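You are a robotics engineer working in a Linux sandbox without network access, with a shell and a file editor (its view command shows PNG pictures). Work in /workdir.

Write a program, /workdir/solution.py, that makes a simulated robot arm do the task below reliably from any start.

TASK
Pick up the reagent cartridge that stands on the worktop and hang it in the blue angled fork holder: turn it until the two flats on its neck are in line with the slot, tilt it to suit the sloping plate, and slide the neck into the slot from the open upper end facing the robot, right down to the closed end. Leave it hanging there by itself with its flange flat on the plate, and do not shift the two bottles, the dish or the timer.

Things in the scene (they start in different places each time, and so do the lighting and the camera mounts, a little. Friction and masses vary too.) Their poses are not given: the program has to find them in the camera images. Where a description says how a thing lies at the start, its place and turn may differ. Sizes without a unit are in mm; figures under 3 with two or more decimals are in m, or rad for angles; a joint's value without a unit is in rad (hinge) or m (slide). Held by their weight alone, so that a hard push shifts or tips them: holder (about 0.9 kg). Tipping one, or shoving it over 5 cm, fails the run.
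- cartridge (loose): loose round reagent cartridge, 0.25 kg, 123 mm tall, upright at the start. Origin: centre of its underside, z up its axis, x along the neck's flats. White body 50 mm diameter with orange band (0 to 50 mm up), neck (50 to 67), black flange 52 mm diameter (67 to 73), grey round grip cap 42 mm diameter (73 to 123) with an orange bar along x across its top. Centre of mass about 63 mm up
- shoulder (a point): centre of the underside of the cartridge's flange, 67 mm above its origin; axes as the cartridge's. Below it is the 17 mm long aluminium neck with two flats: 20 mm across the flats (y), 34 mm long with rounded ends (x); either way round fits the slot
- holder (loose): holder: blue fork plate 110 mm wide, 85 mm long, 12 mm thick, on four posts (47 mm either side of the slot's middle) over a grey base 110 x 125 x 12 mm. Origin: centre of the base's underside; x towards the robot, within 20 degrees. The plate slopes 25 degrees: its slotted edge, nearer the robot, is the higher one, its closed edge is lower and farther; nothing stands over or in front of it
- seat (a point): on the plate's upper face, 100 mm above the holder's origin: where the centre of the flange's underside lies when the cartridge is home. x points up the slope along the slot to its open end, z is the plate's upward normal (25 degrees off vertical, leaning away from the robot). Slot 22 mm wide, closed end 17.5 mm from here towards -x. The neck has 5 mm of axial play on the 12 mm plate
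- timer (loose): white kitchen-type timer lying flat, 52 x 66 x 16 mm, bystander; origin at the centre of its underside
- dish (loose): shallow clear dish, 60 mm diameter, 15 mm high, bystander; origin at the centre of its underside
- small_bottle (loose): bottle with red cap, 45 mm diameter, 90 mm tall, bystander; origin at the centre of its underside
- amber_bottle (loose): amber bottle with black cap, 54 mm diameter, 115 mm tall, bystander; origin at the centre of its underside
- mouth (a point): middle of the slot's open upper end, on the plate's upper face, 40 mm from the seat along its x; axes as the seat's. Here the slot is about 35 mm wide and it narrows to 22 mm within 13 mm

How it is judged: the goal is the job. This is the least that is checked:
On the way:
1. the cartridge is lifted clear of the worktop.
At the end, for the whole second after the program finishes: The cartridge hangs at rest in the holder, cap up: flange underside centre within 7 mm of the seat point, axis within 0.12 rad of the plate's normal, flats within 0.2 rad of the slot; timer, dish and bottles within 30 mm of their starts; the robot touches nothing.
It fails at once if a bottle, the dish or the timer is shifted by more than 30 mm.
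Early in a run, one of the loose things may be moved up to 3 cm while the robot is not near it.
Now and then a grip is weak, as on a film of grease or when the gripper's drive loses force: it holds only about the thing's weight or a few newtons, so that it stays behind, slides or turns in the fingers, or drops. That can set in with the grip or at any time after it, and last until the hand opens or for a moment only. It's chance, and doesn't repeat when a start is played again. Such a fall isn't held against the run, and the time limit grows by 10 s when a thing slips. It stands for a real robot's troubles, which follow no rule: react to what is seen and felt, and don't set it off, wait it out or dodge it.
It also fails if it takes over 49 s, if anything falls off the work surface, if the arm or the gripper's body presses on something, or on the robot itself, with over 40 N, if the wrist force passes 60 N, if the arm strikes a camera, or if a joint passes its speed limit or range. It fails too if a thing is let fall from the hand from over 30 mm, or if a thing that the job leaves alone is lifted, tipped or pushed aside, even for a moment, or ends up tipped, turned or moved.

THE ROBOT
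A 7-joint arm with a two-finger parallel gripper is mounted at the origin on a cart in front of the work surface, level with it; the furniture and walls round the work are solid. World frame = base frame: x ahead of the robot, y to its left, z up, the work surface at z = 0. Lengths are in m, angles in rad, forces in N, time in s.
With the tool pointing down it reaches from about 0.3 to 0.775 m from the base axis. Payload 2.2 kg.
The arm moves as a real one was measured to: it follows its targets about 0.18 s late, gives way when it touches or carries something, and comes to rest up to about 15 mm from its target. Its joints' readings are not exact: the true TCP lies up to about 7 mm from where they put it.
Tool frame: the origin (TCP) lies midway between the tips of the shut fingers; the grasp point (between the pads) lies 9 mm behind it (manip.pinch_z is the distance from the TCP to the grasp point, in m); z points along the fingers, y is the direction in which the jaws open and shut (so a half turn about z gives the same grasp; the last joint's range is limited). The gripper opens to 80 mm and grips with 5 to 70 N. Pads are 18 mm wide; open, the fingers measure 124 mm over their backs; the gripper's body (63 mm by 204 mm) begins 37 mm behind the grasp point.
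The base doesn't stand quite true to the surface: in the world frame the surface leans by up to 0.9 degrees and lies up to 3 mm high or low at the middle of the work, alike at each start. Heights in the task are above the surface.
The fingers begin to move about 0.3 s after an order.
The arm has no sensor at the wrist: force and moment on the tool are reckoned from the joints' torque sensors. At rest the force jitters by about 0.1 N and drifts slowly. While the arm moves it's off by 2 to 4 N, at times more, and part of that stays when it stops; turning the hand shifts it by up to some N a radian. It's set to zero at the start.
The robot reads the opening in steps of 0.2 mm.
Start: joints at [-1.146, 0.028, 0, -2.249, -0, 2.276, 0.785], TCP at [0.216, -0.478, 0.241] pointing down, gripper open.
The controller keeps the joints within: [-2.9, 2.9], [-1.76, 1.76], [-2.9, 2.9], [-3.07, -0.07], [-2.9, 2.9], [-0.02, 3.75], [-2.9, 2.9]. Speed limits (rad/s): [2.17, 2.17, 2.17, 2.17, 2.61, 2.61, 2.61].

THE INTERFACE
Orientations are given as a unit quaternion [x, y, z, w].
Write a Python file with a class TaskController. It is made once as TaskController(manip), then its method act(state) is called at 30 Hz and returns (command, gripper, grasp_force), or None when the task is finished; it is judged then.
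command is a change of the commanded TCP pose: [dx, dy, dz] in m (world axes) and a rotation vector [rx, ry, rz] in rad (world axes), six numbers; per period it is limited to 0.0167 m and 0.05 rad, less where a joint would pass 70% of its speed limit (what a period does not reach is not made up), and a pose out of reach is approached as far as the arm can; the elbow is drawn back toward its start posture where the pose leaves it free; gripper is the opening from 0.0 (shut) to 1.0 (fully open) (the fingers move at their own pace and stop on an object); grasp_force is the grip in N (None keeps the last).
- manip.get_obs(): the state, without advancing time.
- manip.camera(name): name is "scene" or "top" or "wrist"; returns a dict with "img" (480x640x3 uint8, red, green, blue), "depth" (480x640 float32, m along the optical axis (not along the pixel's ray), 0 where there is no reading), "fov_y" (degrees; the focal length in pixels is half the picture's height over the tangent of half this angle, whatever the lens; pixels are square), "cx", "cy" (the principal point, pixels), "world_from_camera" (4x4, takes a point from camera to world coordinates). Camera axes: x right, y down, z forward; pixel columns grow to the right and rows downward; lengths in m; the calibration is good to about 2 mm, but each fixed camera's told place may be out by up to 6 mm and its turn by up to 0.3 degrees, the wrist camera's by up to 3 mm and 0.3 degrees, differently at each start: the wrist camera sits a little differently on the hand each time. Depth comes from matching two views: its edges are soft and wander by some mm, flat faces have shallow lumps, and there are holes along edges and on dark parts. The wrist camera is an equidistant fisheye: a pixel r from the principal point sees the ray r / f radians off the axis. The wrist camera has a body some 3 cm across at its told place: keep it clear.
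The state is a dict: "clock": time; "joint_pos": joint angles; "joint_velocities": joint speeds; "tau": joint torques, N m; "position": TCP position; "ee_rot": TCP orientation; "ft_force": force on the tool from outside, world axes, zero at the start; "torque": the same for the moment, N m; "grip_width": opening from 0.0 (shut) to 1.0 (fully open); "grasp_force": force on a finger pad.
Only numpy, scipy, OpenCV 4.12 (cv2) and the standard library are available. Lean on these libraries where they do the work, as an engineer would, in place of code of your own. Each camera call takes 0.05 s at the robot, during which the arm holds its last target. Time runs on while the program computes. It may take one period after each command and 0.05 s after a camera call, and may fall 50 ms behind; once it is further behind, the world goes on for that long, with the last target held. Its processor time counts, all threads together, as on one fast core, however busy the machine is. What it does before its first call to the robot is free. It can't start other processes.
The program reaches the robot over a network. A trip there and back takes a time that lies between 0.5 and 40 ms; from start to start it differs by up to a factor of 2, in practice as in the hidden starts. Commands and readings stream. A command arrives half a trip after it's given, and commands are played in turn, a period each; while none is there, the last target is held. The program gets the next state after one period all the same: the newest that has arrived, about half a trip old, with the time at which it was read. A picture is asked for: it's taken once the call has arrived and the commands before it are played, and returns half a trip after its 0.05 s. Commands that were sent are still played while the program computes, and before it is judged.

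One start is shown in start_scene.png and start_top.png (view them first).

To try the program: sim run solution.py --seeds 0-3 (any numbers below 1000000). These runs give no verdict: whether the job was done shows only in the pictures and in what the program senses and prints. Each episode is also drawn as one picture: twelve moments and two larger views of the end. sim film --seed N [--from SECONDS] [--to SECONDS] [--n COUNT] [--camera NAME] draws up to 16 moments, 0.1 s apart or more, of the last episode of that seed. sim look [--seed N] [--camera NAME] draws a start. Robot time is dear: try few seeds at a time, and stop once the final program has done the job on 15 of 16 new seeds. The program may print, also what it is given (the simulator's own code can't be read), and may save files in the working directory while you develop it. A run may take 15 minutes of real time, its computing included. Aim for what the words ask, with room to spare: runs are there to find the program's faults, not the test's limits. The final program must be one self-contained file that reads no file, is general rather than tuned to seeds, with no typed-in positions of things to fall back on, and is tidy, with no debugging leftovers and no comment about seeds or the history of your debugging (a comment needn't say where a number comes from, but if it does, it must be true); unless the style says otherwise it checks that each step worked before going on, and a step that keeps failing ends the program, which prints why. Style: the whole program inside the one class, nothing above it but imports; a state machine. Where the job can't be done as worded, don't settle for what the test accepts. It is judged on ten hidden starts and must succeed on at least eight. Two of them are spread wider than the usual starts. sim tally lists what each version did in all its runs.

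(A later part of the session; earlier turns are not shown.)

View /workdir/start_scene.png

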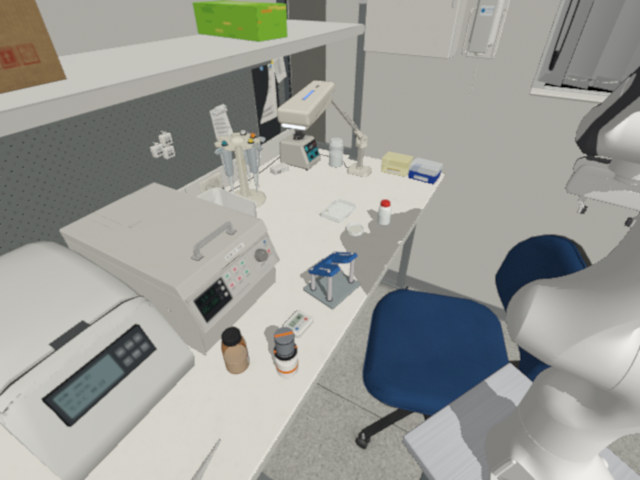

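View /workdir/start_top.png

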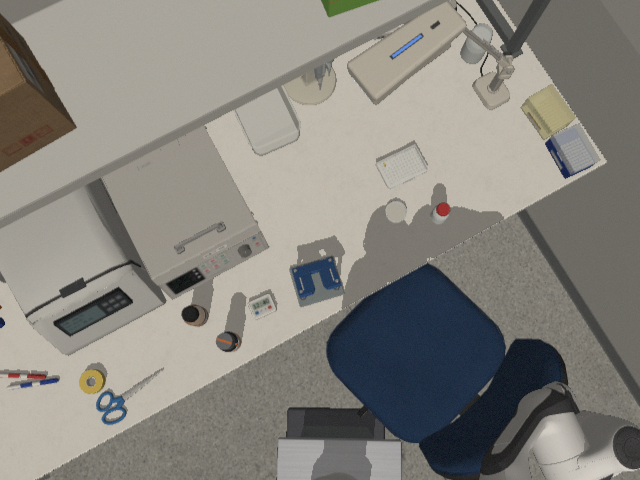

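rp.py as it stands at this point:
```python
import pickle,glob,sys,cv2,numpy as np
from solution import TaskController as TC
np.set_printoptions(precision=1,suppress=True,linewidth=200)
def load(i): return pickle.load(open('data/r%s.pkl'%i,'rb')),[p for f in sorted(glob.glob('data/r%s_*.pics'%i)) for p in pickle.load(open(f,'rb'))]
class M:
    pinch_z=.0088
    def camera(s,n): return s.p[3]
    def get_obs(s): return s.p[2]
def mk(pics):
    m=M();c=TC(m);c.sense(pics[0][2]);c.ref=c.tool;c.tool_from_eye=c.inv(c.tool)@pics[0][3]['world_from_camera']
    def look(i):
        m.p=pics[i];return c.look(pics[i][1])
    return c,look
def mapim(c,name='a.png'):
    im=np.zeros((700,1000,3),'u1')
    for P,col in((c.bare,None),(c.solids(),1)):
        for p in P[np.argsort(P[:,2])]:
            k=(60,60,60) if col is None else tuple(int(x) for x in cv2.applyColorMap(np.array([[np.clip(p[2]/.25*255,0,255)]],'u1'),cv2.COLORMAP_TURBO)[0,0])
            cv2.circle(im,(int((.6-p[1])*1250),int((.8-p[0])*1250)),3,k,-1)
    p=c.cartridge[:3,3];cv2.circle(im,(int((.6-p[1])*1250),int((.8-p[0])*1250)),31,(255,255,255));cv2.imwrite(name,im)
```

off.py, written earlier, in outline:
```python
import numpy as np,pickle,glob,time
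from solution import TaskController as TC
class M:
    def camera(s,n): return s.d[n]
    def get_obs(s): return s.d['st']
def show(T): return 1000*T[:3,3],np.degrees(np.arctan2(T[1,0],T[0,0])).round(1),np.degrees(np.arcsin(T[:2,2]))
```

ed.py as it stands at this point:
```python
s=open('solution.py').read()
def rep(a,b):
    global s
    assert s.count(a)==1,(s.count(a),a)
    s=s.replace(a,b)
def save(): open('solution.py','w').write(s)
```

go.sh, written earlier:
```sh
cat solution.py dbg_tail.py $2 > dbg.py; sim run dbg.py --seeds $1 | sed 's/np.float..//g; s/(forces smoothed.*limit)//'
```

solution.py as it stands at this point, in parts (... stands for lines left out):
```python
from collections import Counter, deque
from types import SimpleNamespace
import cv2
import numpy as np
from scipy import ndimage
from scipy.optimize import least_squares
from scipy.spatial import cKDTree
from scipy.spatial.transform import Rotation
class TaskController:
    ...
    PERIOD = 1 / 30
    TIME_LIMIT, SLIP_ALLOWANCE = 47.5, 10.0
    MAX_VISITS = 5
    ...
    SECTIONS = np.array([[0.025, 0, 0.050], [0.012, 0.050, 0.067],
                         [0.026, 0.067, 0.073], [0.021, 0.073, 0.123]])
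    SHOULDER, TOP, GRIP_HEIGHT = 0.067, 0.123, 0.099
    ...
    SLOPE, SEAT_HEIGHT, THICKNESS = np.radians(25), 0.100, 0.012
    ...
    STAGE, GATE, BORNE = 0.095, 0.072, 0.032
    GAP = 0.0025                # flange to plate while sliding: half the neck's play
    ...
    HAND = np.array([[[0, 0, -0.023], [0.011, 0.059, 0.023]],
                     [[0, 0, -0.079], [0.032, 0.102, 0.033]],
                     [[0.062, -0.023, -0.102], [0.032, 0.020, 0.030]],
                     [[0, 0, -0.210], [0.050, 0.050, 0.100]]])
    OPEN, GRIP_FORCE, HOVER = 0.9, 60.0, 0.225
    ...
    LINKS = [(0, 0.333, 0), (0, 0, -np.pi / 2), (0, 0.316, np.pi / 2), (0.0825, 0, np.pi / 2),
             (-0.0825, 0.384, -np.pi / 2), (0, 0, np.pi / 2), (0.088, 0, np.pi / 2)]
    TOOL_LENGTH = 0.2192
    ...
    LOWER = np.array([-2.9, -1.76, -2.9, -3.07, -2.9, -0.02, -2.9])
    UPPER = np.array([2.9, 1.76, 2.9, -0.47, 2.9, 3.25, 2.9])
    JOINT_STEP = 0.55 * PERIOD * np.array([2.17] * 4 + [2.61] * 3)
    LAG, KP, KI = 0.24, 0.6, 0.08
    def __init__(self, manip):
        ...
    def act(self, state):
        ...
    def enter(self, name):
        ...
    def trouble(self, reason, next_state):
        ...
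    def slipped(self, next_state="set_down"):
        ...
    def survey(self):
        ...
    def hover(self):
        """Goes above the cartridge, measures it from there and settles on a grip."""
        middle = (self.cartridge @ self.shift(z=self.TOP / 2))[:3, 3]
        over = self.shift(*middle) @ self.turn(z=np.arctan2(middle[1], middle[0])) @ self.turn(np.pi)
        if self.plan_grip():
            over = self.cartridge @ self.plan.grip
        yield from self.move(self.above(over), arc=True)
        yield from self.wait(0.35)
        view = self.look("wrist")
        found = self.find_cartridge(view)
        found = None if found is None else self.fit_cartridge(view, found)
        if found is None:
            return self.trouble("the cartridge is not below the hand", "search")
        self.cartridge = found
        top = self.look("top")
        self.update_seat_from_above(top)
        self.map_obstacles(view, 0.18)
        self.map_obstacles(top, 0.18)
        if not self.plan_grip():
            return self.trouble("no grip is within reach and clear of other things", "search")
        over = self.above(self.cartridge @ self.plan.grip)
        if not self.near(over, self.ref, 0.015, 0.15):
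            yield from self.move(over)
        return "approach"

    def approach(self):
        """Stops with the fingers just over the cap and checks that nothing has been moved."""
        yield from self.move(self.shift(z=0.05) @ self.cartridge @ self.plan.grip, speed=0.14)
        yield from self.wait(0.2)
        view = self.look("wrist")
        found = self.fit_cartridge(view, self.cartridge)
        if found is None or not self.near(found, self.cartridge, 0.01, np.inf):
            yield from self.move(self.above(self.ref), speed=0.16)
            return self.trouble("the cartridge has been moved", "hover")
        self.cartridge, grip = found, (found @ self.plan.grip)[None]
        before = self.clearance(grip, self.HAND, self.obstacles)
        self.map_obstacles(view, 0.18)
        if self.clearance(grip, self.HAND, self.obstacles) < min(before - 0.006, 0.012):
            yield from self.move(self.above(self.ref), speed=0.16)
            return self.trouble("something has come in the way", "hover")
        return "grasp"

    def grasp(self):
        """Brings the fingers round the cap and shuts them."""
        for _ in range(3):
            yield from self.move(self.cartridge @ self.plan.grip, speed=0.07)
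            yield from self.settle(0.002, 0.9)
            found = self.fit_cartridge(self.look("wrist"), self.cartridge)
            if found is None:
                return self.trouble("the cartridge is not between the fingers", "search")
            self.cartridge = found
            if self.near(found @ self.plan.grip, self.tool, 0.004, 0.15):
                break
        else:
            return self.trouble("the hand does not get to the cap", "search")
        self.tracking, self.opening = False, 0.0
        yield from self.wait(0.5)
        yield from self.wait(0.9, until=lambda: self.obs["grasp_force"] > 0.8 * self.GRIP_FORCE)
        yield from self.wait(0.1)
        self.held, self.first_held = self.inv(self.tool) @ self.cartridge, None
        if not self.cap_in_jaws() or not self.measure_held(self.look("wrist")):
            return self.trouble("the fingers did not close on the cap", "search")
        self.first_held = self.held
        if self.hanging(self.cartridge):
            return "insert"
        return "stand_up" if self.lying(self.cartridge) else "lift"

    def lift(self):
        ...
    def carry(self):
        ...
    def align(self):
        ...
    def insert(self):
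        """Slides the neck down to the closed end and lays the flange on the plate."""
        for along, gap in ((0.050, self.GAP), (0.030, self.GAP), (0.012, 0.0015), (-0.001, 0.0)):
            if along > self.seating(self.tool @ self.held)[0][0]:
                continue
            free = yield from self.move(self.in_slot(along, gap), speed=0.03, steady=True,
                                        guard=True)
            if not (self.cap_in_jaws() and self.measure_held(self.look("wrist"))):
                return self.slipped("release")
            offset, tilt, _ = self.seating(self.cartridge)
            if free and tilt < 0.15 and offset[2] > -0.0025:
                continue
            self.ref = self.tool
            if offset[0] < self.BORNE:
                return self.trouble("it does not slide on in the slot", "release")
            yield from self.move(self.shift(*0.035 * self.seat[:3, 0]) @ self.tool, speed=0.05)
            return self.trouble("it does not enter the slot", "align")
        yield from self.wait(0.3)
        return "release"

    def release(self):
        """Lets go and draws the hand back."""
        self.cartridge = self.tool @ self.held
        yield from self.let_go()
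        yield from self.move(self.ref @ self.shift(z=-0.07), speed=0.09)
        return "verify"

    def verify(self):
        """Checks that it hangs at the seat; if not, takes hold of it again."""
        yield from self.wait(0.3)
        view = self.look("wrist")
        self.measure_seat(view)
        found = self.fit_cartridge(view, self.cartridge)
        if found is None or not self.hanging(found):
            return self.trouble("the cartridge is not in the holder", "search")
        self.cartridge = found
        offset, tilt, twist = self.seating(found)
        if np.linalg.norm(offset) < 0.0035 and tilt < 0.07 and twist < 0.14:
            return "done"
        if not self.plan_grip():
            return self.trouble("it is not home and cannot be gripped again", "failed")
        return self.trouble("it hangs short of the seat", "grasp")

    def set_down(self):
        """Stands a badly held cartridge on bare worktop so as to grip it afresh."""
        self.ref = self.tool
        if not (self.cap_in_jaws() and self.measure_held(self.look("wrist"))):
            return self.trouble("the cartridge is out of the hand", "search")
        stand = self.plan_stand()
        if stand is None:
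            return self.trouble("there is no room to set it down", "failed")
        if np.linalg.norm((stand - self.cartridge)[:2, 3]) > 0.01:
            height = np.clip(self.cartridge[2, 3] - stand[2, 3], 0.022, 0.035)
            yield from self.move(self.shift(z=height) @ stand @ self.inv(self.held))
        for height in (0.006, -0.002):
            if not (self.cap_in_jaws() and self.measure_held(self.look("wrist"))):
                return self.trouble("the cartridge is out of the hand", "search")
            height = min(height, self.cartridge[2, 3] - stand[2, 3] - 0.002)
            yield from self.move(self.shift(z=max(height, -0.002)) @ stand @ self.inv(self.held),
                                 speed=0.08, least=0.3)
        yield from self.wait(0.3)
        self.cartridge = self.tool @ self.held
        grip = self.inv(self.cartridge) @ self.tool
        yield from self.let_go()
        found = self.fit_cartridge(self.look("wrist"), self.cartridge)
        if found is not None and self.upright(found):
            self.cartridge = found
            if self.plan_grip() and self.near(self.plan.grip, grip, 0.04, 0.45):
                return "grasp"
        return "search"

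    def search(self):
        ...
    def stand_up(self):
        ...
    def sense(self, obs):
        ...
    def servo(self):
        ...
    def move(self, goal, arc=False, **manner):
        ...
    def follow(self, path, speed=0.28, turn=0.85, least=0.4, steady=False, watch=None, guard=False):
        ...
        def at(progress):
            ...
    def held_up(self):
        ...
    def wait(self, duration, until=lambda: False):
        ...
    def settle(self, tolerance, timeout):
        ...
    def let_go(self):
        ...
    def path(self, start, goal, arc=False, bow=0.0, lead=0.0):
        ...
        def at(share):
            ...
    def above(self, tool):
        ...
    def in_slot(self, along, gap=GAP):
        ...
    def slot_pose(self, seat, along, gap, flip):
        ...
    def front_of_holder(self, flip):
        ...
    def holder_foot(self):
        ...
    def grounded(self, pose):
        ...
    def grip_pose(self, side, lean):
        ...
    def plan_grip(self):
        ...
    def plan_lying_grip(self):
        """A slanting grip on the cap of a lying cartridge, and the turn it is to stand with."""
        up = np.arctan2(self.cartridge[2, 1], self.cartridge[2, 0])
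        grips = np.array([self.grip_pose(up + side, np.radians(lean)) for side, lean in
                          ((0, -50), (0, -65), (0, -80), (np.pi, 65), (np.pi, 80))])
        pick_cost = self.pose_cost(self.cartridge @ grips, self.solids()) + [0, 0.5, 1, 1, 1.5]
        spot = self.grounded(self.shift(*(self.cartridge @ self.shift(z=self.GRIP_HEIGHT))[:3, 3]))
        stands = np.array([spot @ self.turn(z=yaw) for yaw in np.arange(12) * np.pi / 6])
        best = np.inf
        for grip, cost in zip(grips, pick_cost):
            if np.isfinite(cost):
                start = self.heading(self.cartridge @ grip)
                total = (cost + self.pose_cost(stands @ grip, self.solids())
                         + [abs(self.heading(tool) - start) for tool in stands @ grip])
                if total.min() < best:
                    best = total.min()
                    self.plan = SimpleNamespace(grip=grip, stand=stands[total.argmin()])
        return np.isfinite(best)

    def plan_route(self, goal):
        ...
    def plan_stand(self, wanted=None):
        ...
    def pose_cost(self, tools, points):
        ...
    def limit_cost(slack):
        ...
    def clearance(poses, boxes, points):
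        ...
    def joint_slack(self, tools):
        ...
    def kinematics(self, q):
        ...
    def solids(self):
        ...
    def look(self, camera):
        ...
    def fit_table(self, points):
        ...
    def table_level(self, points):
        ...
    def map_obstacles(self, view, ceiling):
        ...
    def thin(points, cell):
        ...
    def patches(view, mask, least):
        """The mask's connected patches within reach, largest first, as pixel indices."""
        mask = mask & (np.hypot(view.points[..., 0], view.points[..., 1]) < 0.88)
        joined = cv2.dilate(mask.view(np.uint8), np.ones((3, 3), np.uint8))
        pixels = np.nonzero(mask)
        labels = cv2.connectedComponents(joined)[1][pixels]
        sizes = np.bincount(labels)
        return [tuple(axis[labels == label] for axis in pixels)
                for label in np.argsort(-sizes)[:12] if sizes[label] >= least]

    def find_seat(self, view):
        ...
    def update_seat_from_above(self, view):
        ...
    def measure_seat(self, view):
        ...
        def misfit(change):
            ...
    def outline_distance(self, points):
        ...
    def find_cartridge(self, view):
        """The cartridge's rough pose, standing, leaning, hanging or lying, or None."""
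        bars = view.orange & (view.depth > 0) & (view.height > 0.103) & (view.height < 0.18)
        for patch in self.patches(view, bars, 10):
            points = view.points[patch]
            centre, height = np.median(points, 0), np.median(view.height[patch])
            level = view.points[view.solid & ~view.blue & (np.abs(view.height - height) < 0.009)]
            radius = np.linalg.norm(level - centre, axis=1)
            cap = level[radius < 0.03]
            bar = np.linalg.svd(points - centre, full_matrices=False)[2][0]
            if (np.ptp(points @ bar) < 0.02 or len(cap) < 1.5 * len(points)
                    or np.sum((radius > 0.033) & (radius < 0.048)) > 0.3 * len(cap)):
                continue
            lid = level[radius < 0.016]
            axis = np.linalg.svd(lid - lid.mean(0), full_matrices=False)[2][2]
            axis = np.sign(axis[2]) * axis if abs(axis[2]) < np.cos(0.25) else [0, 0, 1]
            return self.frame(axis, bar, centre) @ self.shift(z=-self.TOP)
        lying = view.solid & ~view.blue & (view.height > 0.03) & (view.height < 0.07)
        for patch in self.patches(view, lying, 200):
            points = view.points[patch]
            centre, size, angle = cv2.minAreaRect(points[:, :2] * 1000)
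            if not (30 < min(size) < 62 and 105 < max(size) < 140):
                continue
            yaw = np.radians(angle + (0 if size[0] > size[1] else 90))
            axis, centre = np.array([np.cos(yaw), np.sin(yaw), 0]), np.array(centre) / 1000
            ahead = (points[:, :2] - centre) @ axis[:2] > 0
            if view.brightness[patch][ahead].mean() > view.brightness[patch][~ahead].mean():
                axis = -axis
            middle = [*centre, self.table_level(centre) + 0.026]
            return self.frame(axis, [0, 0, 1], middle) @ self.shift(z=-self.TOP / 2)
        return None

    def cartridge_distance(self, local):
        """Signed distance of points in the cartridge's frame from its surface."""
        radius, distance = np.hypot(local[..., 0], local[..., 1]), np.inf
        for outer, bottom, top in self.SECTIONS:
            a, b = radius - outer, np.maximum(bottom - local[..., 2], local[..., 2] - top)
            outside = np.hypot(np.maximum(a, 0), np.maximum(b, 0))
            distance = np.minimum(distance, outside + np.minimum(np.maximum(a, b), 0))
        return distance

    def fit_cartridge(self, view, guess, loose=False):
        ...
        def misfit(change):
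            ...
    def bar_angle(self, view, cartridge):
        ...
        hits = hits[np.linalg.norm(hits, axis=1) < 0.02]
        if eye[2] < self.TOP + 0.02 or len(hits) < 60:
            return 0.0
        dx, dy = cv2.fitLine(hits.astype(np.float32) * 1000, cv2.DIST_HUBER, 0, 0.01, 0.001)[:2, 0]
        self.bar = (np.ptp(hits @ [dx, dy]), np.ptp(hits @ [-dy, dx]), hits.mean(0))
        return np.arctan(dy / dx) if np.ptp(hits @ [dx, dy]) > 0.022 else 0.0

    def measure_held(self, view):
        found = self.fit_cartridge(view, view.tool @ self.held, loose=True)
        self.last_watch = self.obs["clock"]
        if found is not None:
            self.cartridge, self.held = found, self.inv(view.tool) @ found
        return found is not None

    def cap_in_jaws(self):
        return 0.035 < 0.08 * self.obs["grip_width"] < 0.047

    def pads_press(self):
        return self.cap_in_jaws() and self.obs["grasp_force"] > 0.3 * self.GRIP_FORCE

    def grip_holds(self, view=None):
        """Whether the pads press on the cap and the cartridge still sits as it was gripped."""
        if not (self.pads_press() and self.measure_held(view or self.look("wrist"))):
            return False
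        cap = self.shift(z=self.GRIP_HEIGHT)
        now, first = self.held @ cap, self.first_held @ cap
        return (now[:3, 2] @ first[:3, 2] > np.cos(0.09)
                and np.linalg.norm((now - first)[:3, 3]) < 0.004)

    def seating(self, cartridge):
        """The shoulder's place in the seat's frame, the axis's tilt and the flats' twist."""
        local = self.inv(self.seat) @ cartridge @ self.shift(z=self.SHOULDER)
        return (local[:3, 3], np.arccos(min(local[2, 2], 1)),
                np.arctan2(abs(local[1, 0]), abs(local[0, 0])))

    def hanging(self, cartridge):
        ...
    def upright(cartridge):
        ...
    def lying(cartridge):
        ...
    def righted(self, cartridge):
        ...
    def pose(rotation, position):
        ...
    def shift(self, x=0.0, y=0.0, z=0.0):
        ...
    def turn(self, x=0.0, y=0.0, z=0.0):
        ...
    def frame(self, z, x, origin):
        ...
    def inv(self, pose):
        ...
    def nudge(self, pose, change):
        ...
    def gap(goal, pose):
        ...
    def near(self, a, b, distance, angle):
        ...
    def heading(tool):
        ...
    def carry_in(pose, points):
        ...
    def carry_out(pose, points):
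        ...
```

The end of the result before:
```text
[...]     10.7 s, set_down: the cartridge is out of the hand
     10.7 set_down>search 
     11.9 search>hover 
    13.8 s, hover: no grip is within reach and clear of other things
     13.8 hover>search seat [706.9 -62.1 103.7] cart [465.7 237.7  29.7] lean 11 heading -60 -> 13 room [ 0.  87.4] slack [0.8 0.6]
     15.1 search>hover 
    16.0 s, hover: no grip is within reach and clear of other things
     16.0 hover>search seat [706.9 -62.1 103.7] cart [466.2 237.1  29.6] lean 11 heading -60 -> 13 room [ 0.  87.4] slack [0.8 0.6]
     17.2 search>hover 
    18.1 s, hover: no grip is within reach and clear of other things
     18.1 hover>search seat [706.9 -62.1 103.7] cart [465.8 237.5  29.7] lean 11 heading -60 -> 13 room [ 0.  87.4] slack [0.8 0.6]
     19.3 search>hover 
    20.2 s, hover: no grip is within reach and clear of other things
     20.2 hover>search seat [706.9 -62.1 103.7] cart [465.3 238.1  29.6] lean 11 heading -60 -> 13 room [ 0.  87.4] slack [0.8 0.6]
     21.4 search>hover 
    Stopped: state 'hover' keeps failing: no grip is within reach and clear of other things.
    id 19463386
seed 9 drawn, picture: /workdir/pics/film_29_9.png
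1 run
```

```bash
cd /workdir; sim film --seed 9 --from 9 --to 14 --n 8 >/dev/null; cat > t4.py <<'E'
from rp import *
from off import show
log,pics=load(sys.argv[1]);c,look=mk(pics)
for i,p in enumerate(pics):
    if p[0] in('survey','hover','approach') and i>0 and i<int(sys.argv[2]):
        v=look(i)
        if i==1:c.table=v.table;c.seat=c.find_seat(v);c.cartridge=c.find_cartridge(v)
        elif p[1]=='wrist':
            g=c.find_cartridge(v);c.cartridge=c.fit_cartridge(v,g if g is not None else p[5])
        c.map_obstacles(v,.7 if i==1 else .18)
print(show(c.cartridge));mapim(c)
up=np.arctan2(c.cartridge[2,1],c.cartridge[2,0])
grips=np.array([c.grip_pose(up+a,np.radians(l)) for a,l in ((0,-50),(0,-65),(0,-80),(np.pi,65),(np.pi,80))])
T=c.cartridge@grips;print(1000*c.clearance(T,c.HAND,c.solids()),100*c.joint_slack(T),1000*T[:,:3,3],100*T[:,:3,2],100*T[:,:3,0],sep='\n')
spot=c.grounded(c.shift(*(c.cartridge@c.shift(z=.099))[:3,3]));st=np.array([spot@c.turn(z=y) for y in np.arange(12)*np.pi/6])
for g in grips: print(1000*c.clearance(st@g,c.HAND,c.solids()),100*c.joint_slack(st@g))
E
python3 t4.py 19463386 12
```

View /workdir/pics/film_28_9.png

View /workdir/pics/film_29_9.png

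```text
(array([465.7, 237.7,  29.7]), np.float64(121.1), array([ 29.7, -60.2]))
[0. 0. 0. 0. 0.]
[102.6  78.7  57.1  78.7  57.1]
[[512.1 156.5  25.9]
 [513.1 154.7  24.7]
 [514.2 152.8  24.1]
 [513.1 154.7  24.7]
 [514.2 152.8  24.1]]
[[-30.7  53.7 -78.6]
 [-19.5  34.2 -91.9]
 [ -7.1  12.4 -99. ]
 [-19.5  34.2 -91.9]
 [ -7.1  12.4 -99. ]]
[[-39.   68.2  61.8]
 [-45.6  79.8  39.4]
 [-49.1  86.   14.3]
 [ 45.6 -79.8 -39.4]
 [ 49.1 -86.  -14.3]]
[  0.    0.    0.    0.   17.2  43.9  82.5 100.   85.3  60.   24.3   1.4] [  94.3   93.7  103.9  113.8   86.9   62.1  -62.6  -66.8 -206.8   84.8  110.9  105.3]
[  0.    0.    0.    0.   18.7  51.6  83.2 100.   86.3  66.5  24.    0. ] [  62.1   59.8   85.4  105.2   92.1   71.1  -93.1  -98.6 -231.1   89.4  107.    87.3]
[  0.    0.    0.    0.   21.5  53.   84.9 100.   88.2  67.4   0.    0. ] [-100.  -100.    64.3   89.8   99.1   72.  -123.7 -130.4 -246.4   95.8   91.8   67.2]
[  0.    0.    0.    0.   18.7  51.6  83.2 100.   86.3  66.5  24.    0. ] [ 62.1  37.2   8.7 -45.4 -47.8 -70.  -93.1 -98.6  70.1  89.4 107.   87.3]
[  0.    0.    0.    0.   21.5  53.   84.9 100.   88.2  67.4   0.    0. ] [-100.  -100.     1.   -46.   -56.5  -84.8 -123.7 -130.4   67.8   95.8   91.8   67.2]
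```

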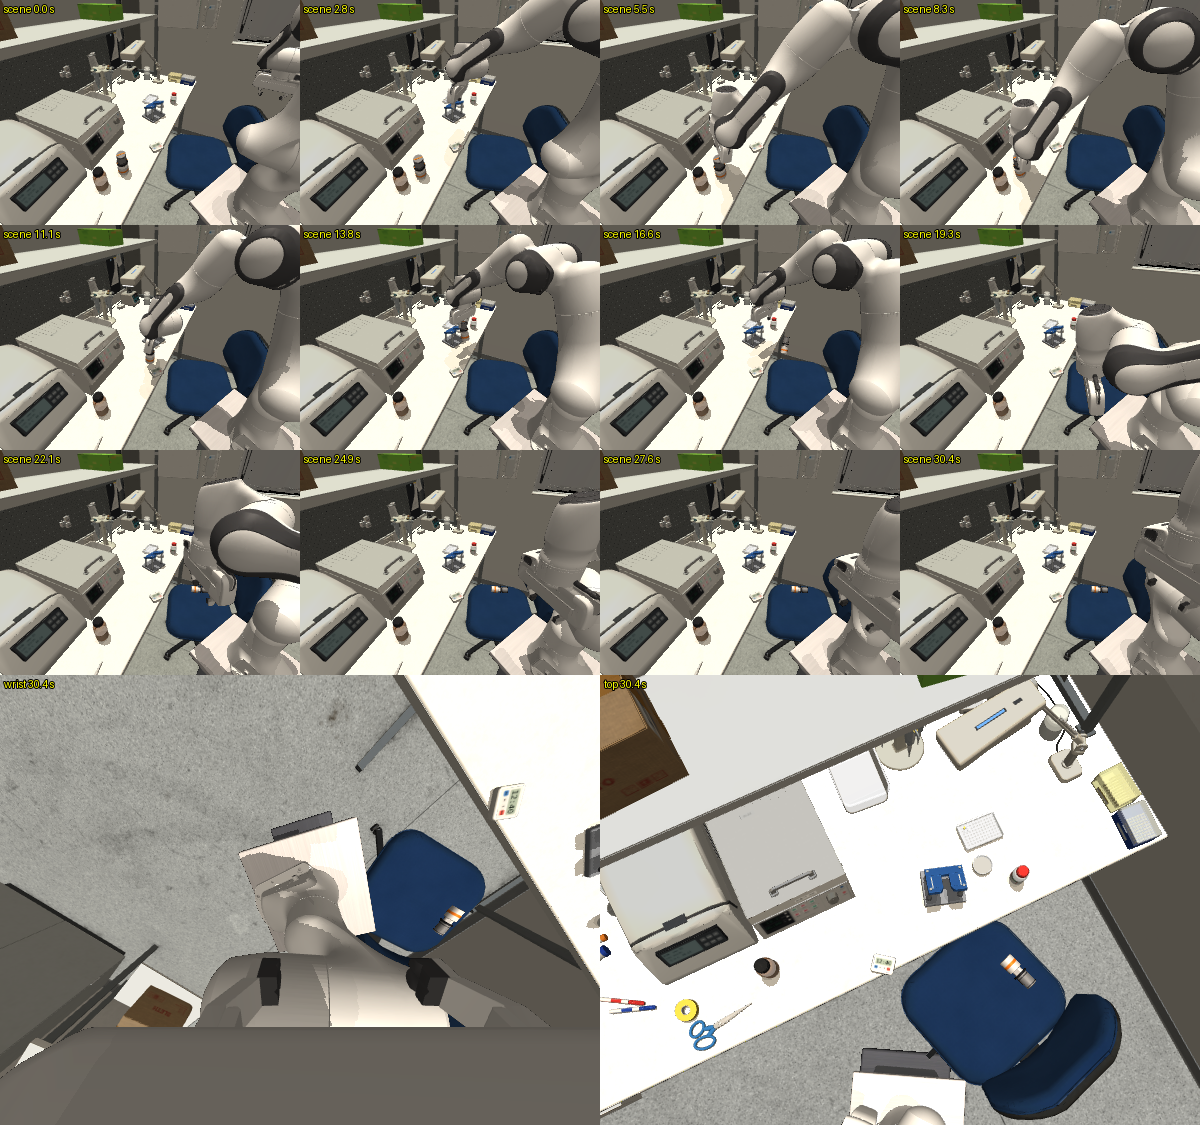

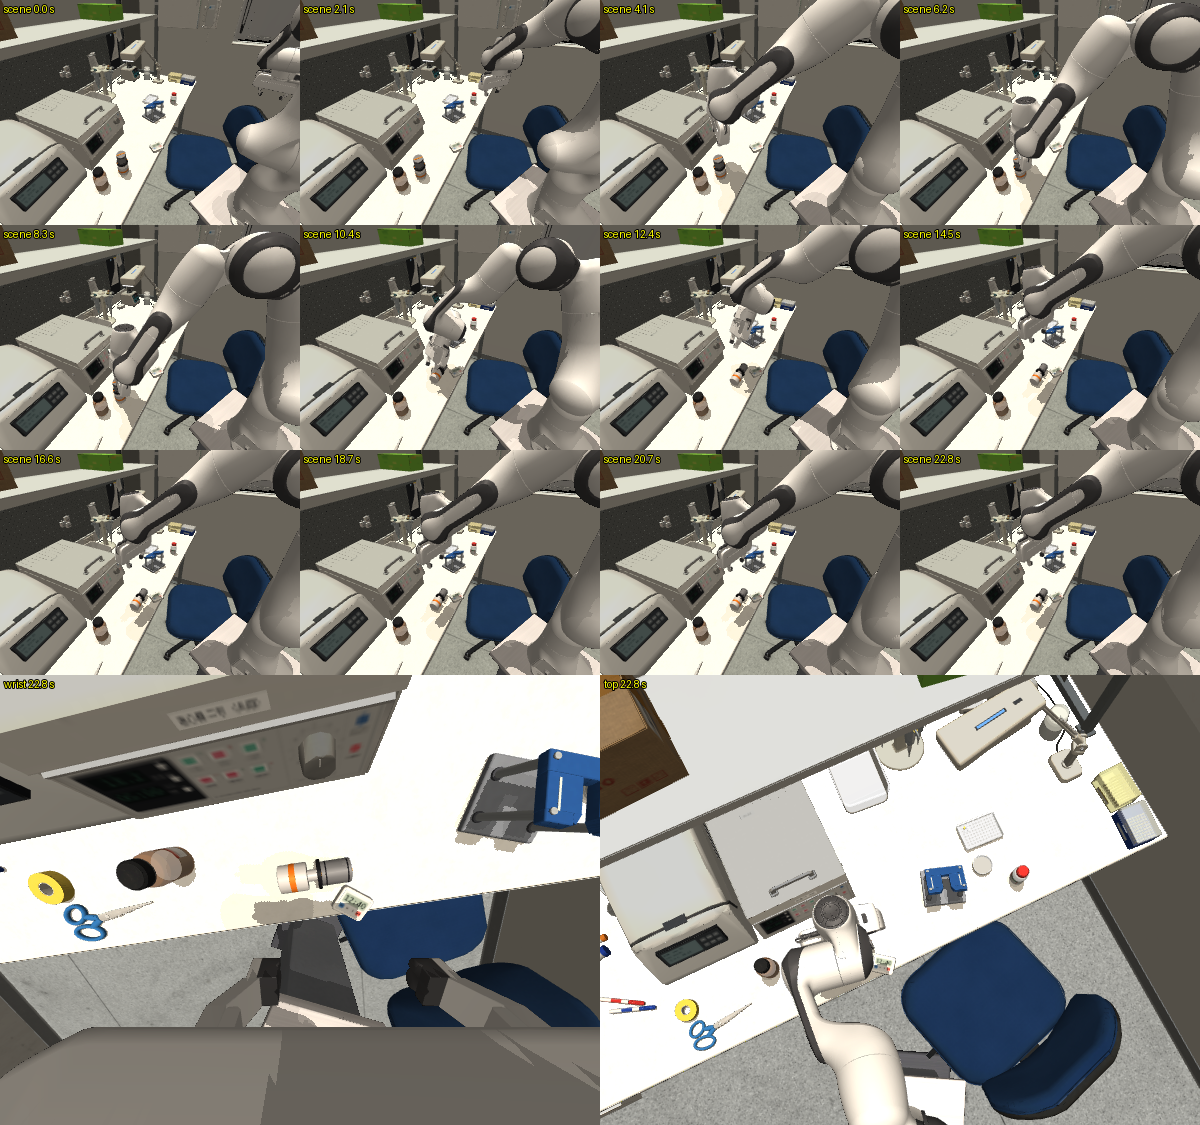

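```bash
cd /workdir; cat > t5.py <<'E'
from rp import *
log,pics=load(19253120)
for s,st,*_ in log[::2]:
    if 13.8<st['clock']<16.5: print(s,'%.2f'%st['clock'],1000*st['position'],'%.1f %.1f'%(80*st['grip_width'],st['grasp_force']),st['ft_force'])
o=[p[3]['img'][...,::-1] for p in pics if 13.8<p[2]['clock']<17 and p[1]=='wrist'][:4];print([round(p[2]['clock'],2) for p in pics if 13.8<p[2]['clock']<17])
cv2.imwrite('a.png',np.hstack(o))
E
python3 t5.py
```

View /workdir/a.png

```text
align 13.85 [623.8 -77.9 167. ] 40.7 60.0 [-1.2  2.7 -5.4]
align 13.92 [626.7 -77.4 169.2] 40.7 60.0 [-1.4  2.1 -6.3]
align 13.98 [628.9 -77.5 170.1] 40.7 60.0 [-1.2  2.4 -4.8]
align 14.05 [630.5 -78.1 170.3] 40.7 60.0 [-1.6  3.2 -6.2]
align 14.12 [632.1 -78.9 169.9] 40.7 60.0 [-2.2  3.6 -4.8]
align 14.18 [634.  -79.5 168.8] 41.2 11.3 [-1.1  4.2 -6. ]
align 14.25 [635.2 -80.1 168.3] 43.9 0.0 [-1.8  4.2 -3. ]
set_down 14.46 [636.7 -80.9 172.2] 44.9 0.0 [-0.9  1.2 -3.2]
set_down 14.53 [636.9 -80.9 172.7] 44.9 0.0 [-1.   1.3 -2.8]
set_down 14.59 [637.4 -81.  172.6] 44.9 0.0 [-2.1  1.7 -2.4]
set_down 14.66 [640.  -82.  171.2] 44.9 0.0 [-1.1  1.5 -1.2]
set_down 14.72 [642.3 -84.4 167. ] 44.9 0.0 [-2.5  4.8 -0.5]
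set_down 14.79 [642.4 -87.7 160.7] 42.7 0.0 [-2.6  4.6 -2.4]
set_down 14.86 [640.4 -91.3 153.6] 37.1 0.0 [-1.4  4.3 -0.9]
set_down 14.93 [636.8 -94.3 146.3] 30.8 0.0 [-0.3  2.3 -1.4]
search 14.99 [631.9 -96.5 139.3] 24.2 0.0 [-1.5  2.8 -0.8]
search 15.06 [625.6 -98.3 133.4] 17.7 0.0 [-2.8  4.9 -2.4]
search 15.12 [ 619.1 -100.2  130.4] 10.9 0.0 [-3.9  2.8 -3.2]
search 15.19 [617.9 -99.9 131.3] 4.4 0.0 [-1.4  2.5 -0.6]
search 15.26 [618.9 -98.6 133.6] 1.0 0.0 [-2.1  2.  -2.7]
search 15.32 [620.1 -97.3 135.8] 2.9 0.0 [-2.1  3.4 -3.5]
search 15.39 [620.9 -96.4 137.2] 8.5 0.0 [-2.4  3.  -2.5]
search 15.46 [621.2 -95.8 137.9] 14.8 0.0 [-2.1  3.2 -2.1]
search 15.53 [621.3 -95.5 137.9] 21.3 0.0 [-1.9  2.1 -1.9]
search 15.59 [621.3 -95.2 137.9] 27.9 0.0 [-1.5  2.3 -2.2]
search 15.66 [621.3 -94.9 137.9] 34.4 0.0 [-0.8  2.6 -2.2]
search 15.72 [621.3 -94.7 137.9] 41.2 0.0 [-0.9  2.8 -2. ]
search 15.79 [621.4 -94.4 137.8] 47.8 0.0 [-0.8  3.3 -1.8]
search 15.86 [621.4 -94.2 137.8] 54.3 0.0 [-0.7  3.8 -1.5]
search 15.93 [621.4 -93.9 137.8] 61.1 0.0 [-0.6  3.3 -2.2]
search 15.99 [621.4 -93.8 137.8] 67.7 0.0 [-0.7  3.3 -1.5]
search 16.06 [621.4 -93.8 137.8] 71.0 0.0 [-1.5  2.9 -2.1]
search 16.12 [621.2 -94.1 139.4] 71.8 0.0 [-2.4  4.3 -2.8]
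search 16.19 [622.6 -94.4 143.3] 72.0 0.0 [-2.5  4.1 -2.4]
search 16.26 [625.3 -94.5 148.1] 72.0 0.0 [-3.   3.3 -2.3]
search 16.32 [627.9 -94.3 153.3] 72.0 0.0 [-2.4  2.5 -3. ]
search 16.39 [629.5 -93.9 159.2] 72.0 0.0 [-1.1  1.7 -2.2]
search 16.46 [630.3 -93.4 166.2] 72.0 0.0 [-2.4  4.2 -3. ]
[14.28, 14.35]
```

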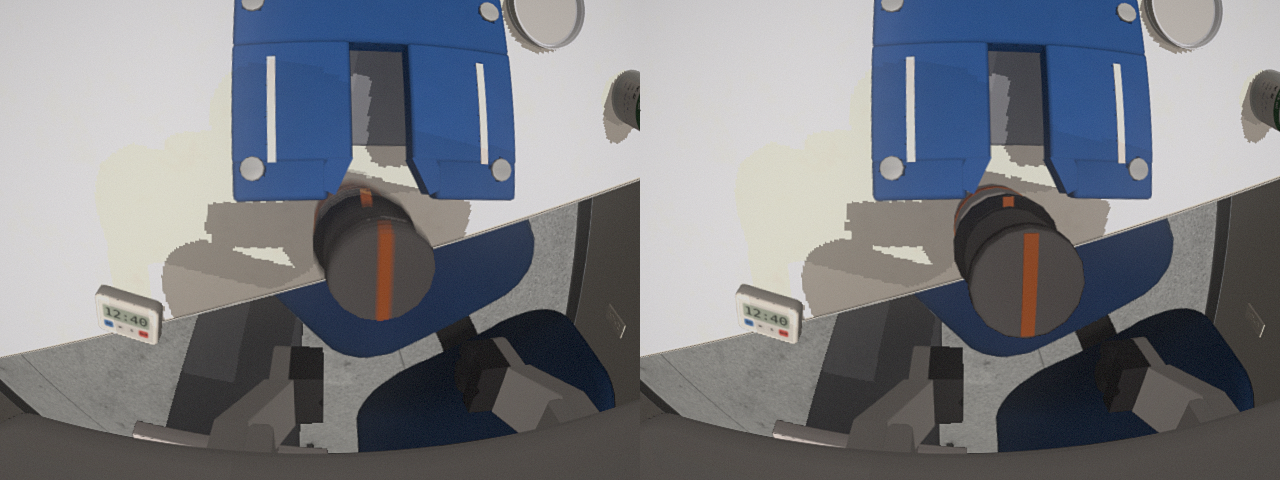

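```bash
cd /workdir; cat > p6.py <<'E'
from ed import *
import ed
a=s.index("    def measure_held(");b=s.index("    def grip_holds(")
rep(s[a:b],'''    def measure_held(self, view):
        """Measures how the cartridge sits in the hand; False if its cap is not between the pads."""
        found = self.fit_cartridge(view, view.tool @ self.held, loose=True)
        self.last_watch = self.obs["clock"]
        if found is None:
            return False
        pinch = self.carry_in(found, (view.tool @ self.shift(z=-self.manip.pinch_z))[:3, 3])
        if np.hypot(*pinch[:2]) > 0.016 or pinch[2] > self.TOP + 0.006:
            return False
        self.cartridge, self.held = found, self.inv(view.tool) @ found
        return True

    def pads_press(self):
        return (0.035 < 0.08 * self.obs["grip_width"] < 0.047
                and self.obs["grasp_force"] > 0.3 * self.GRIP_FORCE)

    def in_hand(self):
        """Whether the hand still has the cartridge, however badly."""
        if self.measure_held(self.look("wrist")):
            return True
        self.cartridge = self.tool @ self.held
        return self.pads_press()

''')
ed.s=ed.s.replace('if not (self.cap_in_jaws() and self.measure_held(self.look("wrist"))):','if not self.in_hand():')
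rep('''        if not self.cap_in_jaws() or not self.measure_held(self.look("wrist")):
''','''        if not (self.measure_held(self.look("wrist")) and self.pads_press()):
''')
rep('''            return self.trouble("the fingers did not close on the cap", "search")
''','''            yield from self.let_go()
            return self.trouble("the fingers did not get a firm hold of the cap", "grasp")
''')
rep('''        found = self.fit_cartridge(view, self.cartridge)
        if found is None or not self.hanging''','''        found = self.fit_cartridge(view, self.cartridge)
        if found is None:
            found = self.locate(view)
        if found is None or not self.hanging''')
rep('''        found = self.find_cartridge(view)
        found = None if found is None else self.fit_cartridge(view, found)
''','''        found = self.locate(view)
''')
rep('''    def cartridge_distance(''','''    def locate(self, view):
        found = self.find_cartridge(view)
        return None if found is None else self.fit_cartridge(view, found)

    def cartridge_distance(''')
rep('"it hangs short of the seat", "grasp")','"it hangs short of the seat", "approach")')
rep('''        yield from self.move(self.shift(z=0.05) @ self.cartridge @ self.plan.grip, speed=0.14)
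''','''        up = np.array([0, 0, 1]) if self.lying(self.cartridge) else self.cartridge[:3, 2]
        yield from self.move(self.shift(*0.05 * up) @ self.cartridge @ self.plan.grip, speed=0.14)
''')
rep('''        mask = mask & (np.hypot(view.points[..., 0], view.points[..., 1]) < 0.88)
''','''        radius = np.hypot(view.points[..., 0], view.points[..., 1])
        mask = mask & (radius > 0.27) & (radius < 0.88)
''')
rep("105 < max(size) < 140):","105 < max(size) < 140 and view.orange[patch].any()):")
rep('''        pick_cost = self.pose_cost(''','''        grips = self.shift(0.006 * np.cos(up), 0.006 * np.sin(up)) @ grips
        pick_cost = self.pose_cost(''')
save()
E
python3 p6.py; rm data/r*; (cat i_l.py; echo "DIR,SPOT=-1.05,(.53,.17)") > i_l1.py;  bash go.sh 9 i_b.py; bash go.sh 6 i_b.py; bash go.sh 9 i_l1.py
```

```text
seed 9: ran (32.89 s, 0.38 s of it while the program computed)
  peaks : {'wrist_N': 8.46, 'joint_speed': 0.49}
  printed:
      0.2 survey>hover 
      4.7 hover>approach seat [706.9 -62.1 103.7] cart [432.1 333.7   6.1] lean 11 heading 78 -> 13 room [29.  87.4] slack [0.4 0.6]
      5.5 approach>grasp 
      7.6 grasp>lift held [ 0.2  2.2 -7.8] z 0.6 seat [706.9 -62.1 103.7]
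      8.3 lift>carry 
     12.8 carry>align held [ 0.2  2.1 -7.8] z 40.9 seat [705.4 -68.1 108.6]
       INJECT 13.8 [98.2 -4.1 -5.8]
       grip: w 44.6 F 0.0 [ 0.1  0.1  0.1 -1.4  6.9 -1.6]
    14.3 s, align: the grip did not hold
     14.3 align>set_down seating [97.8 -4.2 -8.9] tilt 0.143 twist 0.024 seat [705.4 -68.1 108.6]
       cart fit failed ((0.26876876876876876), 666, (3.3618208959248372))
    15.0 s, set_down: the cartridge is out of the hand
     15.0 set_down>search 
     17.2 search>hover 
     18.5 hover>approach seat [705.4 -68.1 108.6] cart [608.6 -90.7   6.1] lean 11 heading 29 -> 26 room [100.   86.8] slack [0.5 0.6]
     19.4 approach>grasp 
     21.9 grasp>lift held [-0.1  2.3 -8.2] z 0.3 seat [705.4 -68.1 108.6]
     22.7 lift>carry 
     24.1 carry>align held [-0.3  2.3 -7.9] z 34.6 seat [705.7 -68.3 108.1]
     26.6 align>insert seating [74.5  1.   2.5] tilt 0.002 twist 0.006 seat [707.6 -71.3 106.6]
     29.7 insert>release seating [5.  0.8 0.9] tilt 0.006 twist 0.001 seat [707.6 -71.3 106.6]
     31.1 release>verify 
       seat fit True ((0.9587378640776699), (0.7721518987341772))
     31.5 verify>done seating [-0.5  1.  -0. ] tilt 0.009 twist 0.011 seat [708.2 -72.6 106. ]
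    Done: the cartridge hangs in the holder.
    id 19696731
seed 9 drawn, picture: /workdir/pics/film_30_9.png
1 run
seed 6: ran (32.49 s, 0.46 s of it while the program computed)
  peaks : {'wrist_N': 3.37, 'joint_speed': 0.47}
  printed:
      0.2 survey>hover 
      4.0 hover>approach seat [702.8 -16.9 107.8] cart [472.  274.4   7.5] lean 11 heading -19 -> 11 room [14.4 84.1] slack [0.5 0.6]
    5.4 s, approach: the cartridge has been moved
      5.4 approach>hover 
      6.7 hover>approach seat [702.8 -16.9 107.8] cart [454.  264.3   7.2] lean 11 heading -34 -> -4 room [19.8 92.5] slack [0.5 0.6]
      7.5 approach>grasp 
      9.4 grasp>lift held [-1.2  2.5 -8.7] z 0.6 seat [702.8 -16.9 107.8]
     10.2 lift>carry 
     13.6 carry>align held [-1.4  2.3 -8.8] z 38.9 seat [709.4 -19.7 109.9]
       INJECT 14.5833 [102.3   1.   -7.4]
       grip: w 44.6 F 0.0 [-0.  -0.2  0.   5.9  2.2  0.4]
    15.1 s, align: the grip did not hold
     15.1 align>set_down seating [102.5   0.8 -10.9] tilt 0.138 twist 0.001 seat [709.4 -19.7 109.9]
       cart fit failed ((0.591743119266055), 654, (1.2287543278397262))
    15.2 s, set_down: the cartridge is out of the hand
     15.2 set_down>search 
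     16.9 search>hover 
     18.1 hover>approach seat [707.2 -16.1 108.7] cart [612.4 -13.    7.2] lean 11 heading 0 -> 7 room [59.  81.9] slack [0.4 0.6]
     19.0 approach>grasp 
     21.4 grasp>lift held [ 0.1  2.2 -8.7] z 0.8 seat [707.2 -16.1 108.7]
     22.1 lift>carry 
     23.6 carry>align held [ 0.1  2.2 -8.7] z 34.9 seat [709.5 -19.9 109.9]
     26.1 align>insert seating [76.2 -0.3  2.6] tilt 0.005 twist 0.001 seat [711.6 -24.6 108. ]
     29.3 insert>release seating [ 4.9 -0.6  0.9] tilt 0.002 twist 0.003 seat [711.6 -24.6 108. ]
     30.7 release>verify 
     31.0 verify>done seating [ 0.8 -0.7  0.1] tilt 0.009 twist 0.001 seat [712.4 -25.9 106.8]
    Done: the cartridge hangs in the holder.
    id 19872579
seed 6 drawn, picture: /workdir/pics/film_31_6.png
1 run
seed 9: ran (45.18 s, 0.64 s of it while the program computed)
  peaks : {'wrist_N': 4.79, 'joint_speed': 0.66}
  printed:
      0.2 survey>hover 
      4.7 hover>approach seat [706.9 -62.1 103.7] cart [429.2 333.7   6. ] lean 11 heading 78 -> 13 room [31.7 87.4] slack [0.4 0.6]
      5.6 approach>grasp 
      7.6 grasp>lift held [-0.1  2.2 -8.1] z 0.6 seat [706.9 -62.1 103.7]
      8.3 lift>carry 
    11.2 s, carry: the grip did not hold
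     11.2 carry>set_down held [-0.   2.3 -8. ] z 7.5 seat [706.9 -62.1 103.7]
       cart fit failed ((0.5171875), 640, (1.4462356065375692))
    11.2 s, set_down: the cartridge is out of the hand
     11.2 set_down>search 
     12.4 search>hover 
     14.2 hover>approach seat [706.9 -62.1 103.7] cart [522.2 122.1  28.3] lean 80 heading 128
     15.6 approach>grasp 
     17.5 grasp>stand_up held [ 1.2  2.2 -0.7] z 24.8 seat [706.9 -62.1 103.7]
     22.1 stand_up>set_down 
     23.9 set_down>search 
     25.1 search>hover 
     27.8 hover>approach seat [706.9 -62.1 103.7] cart [583.4  29.4   6. ] lean 11 heading 165 -> 13 room [64.  87.4] slack [0.8 0.6]
     28.7 approach>grasp 
     30.6 grasp>lift held [  1.5   2.4 -12.1] z -0.1 seat [706.9 -62.1 103.7]
     31.4 lift>carry 
     36.2 carry>align held [  1.4   2.4 -12.1] z 39.4 seat [705.1 -68.2 108.4]
     38.7 align>insert seating [76.  -0.1  2.5] tilt 0.002 twist 0.001 seat [707.  -71.2 107.2]
     41.9 insert>release seating [ 5.2 -0.2  0.9] tilt 0.005 twist 0.003 seat [707.  -71.2 107.2]
     43.3 release>verify 
     43.7 verify>done seating [ 0.8  0.9 -0.1] tilt 0.012 twist 0.003 seat [708.5 -72.2 106.4]
    Done: the cartridge hangs in the holder.
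    id 19977728
seed 9 drawn, picture: /workdir/pics/film_32_9.png
1 run
```

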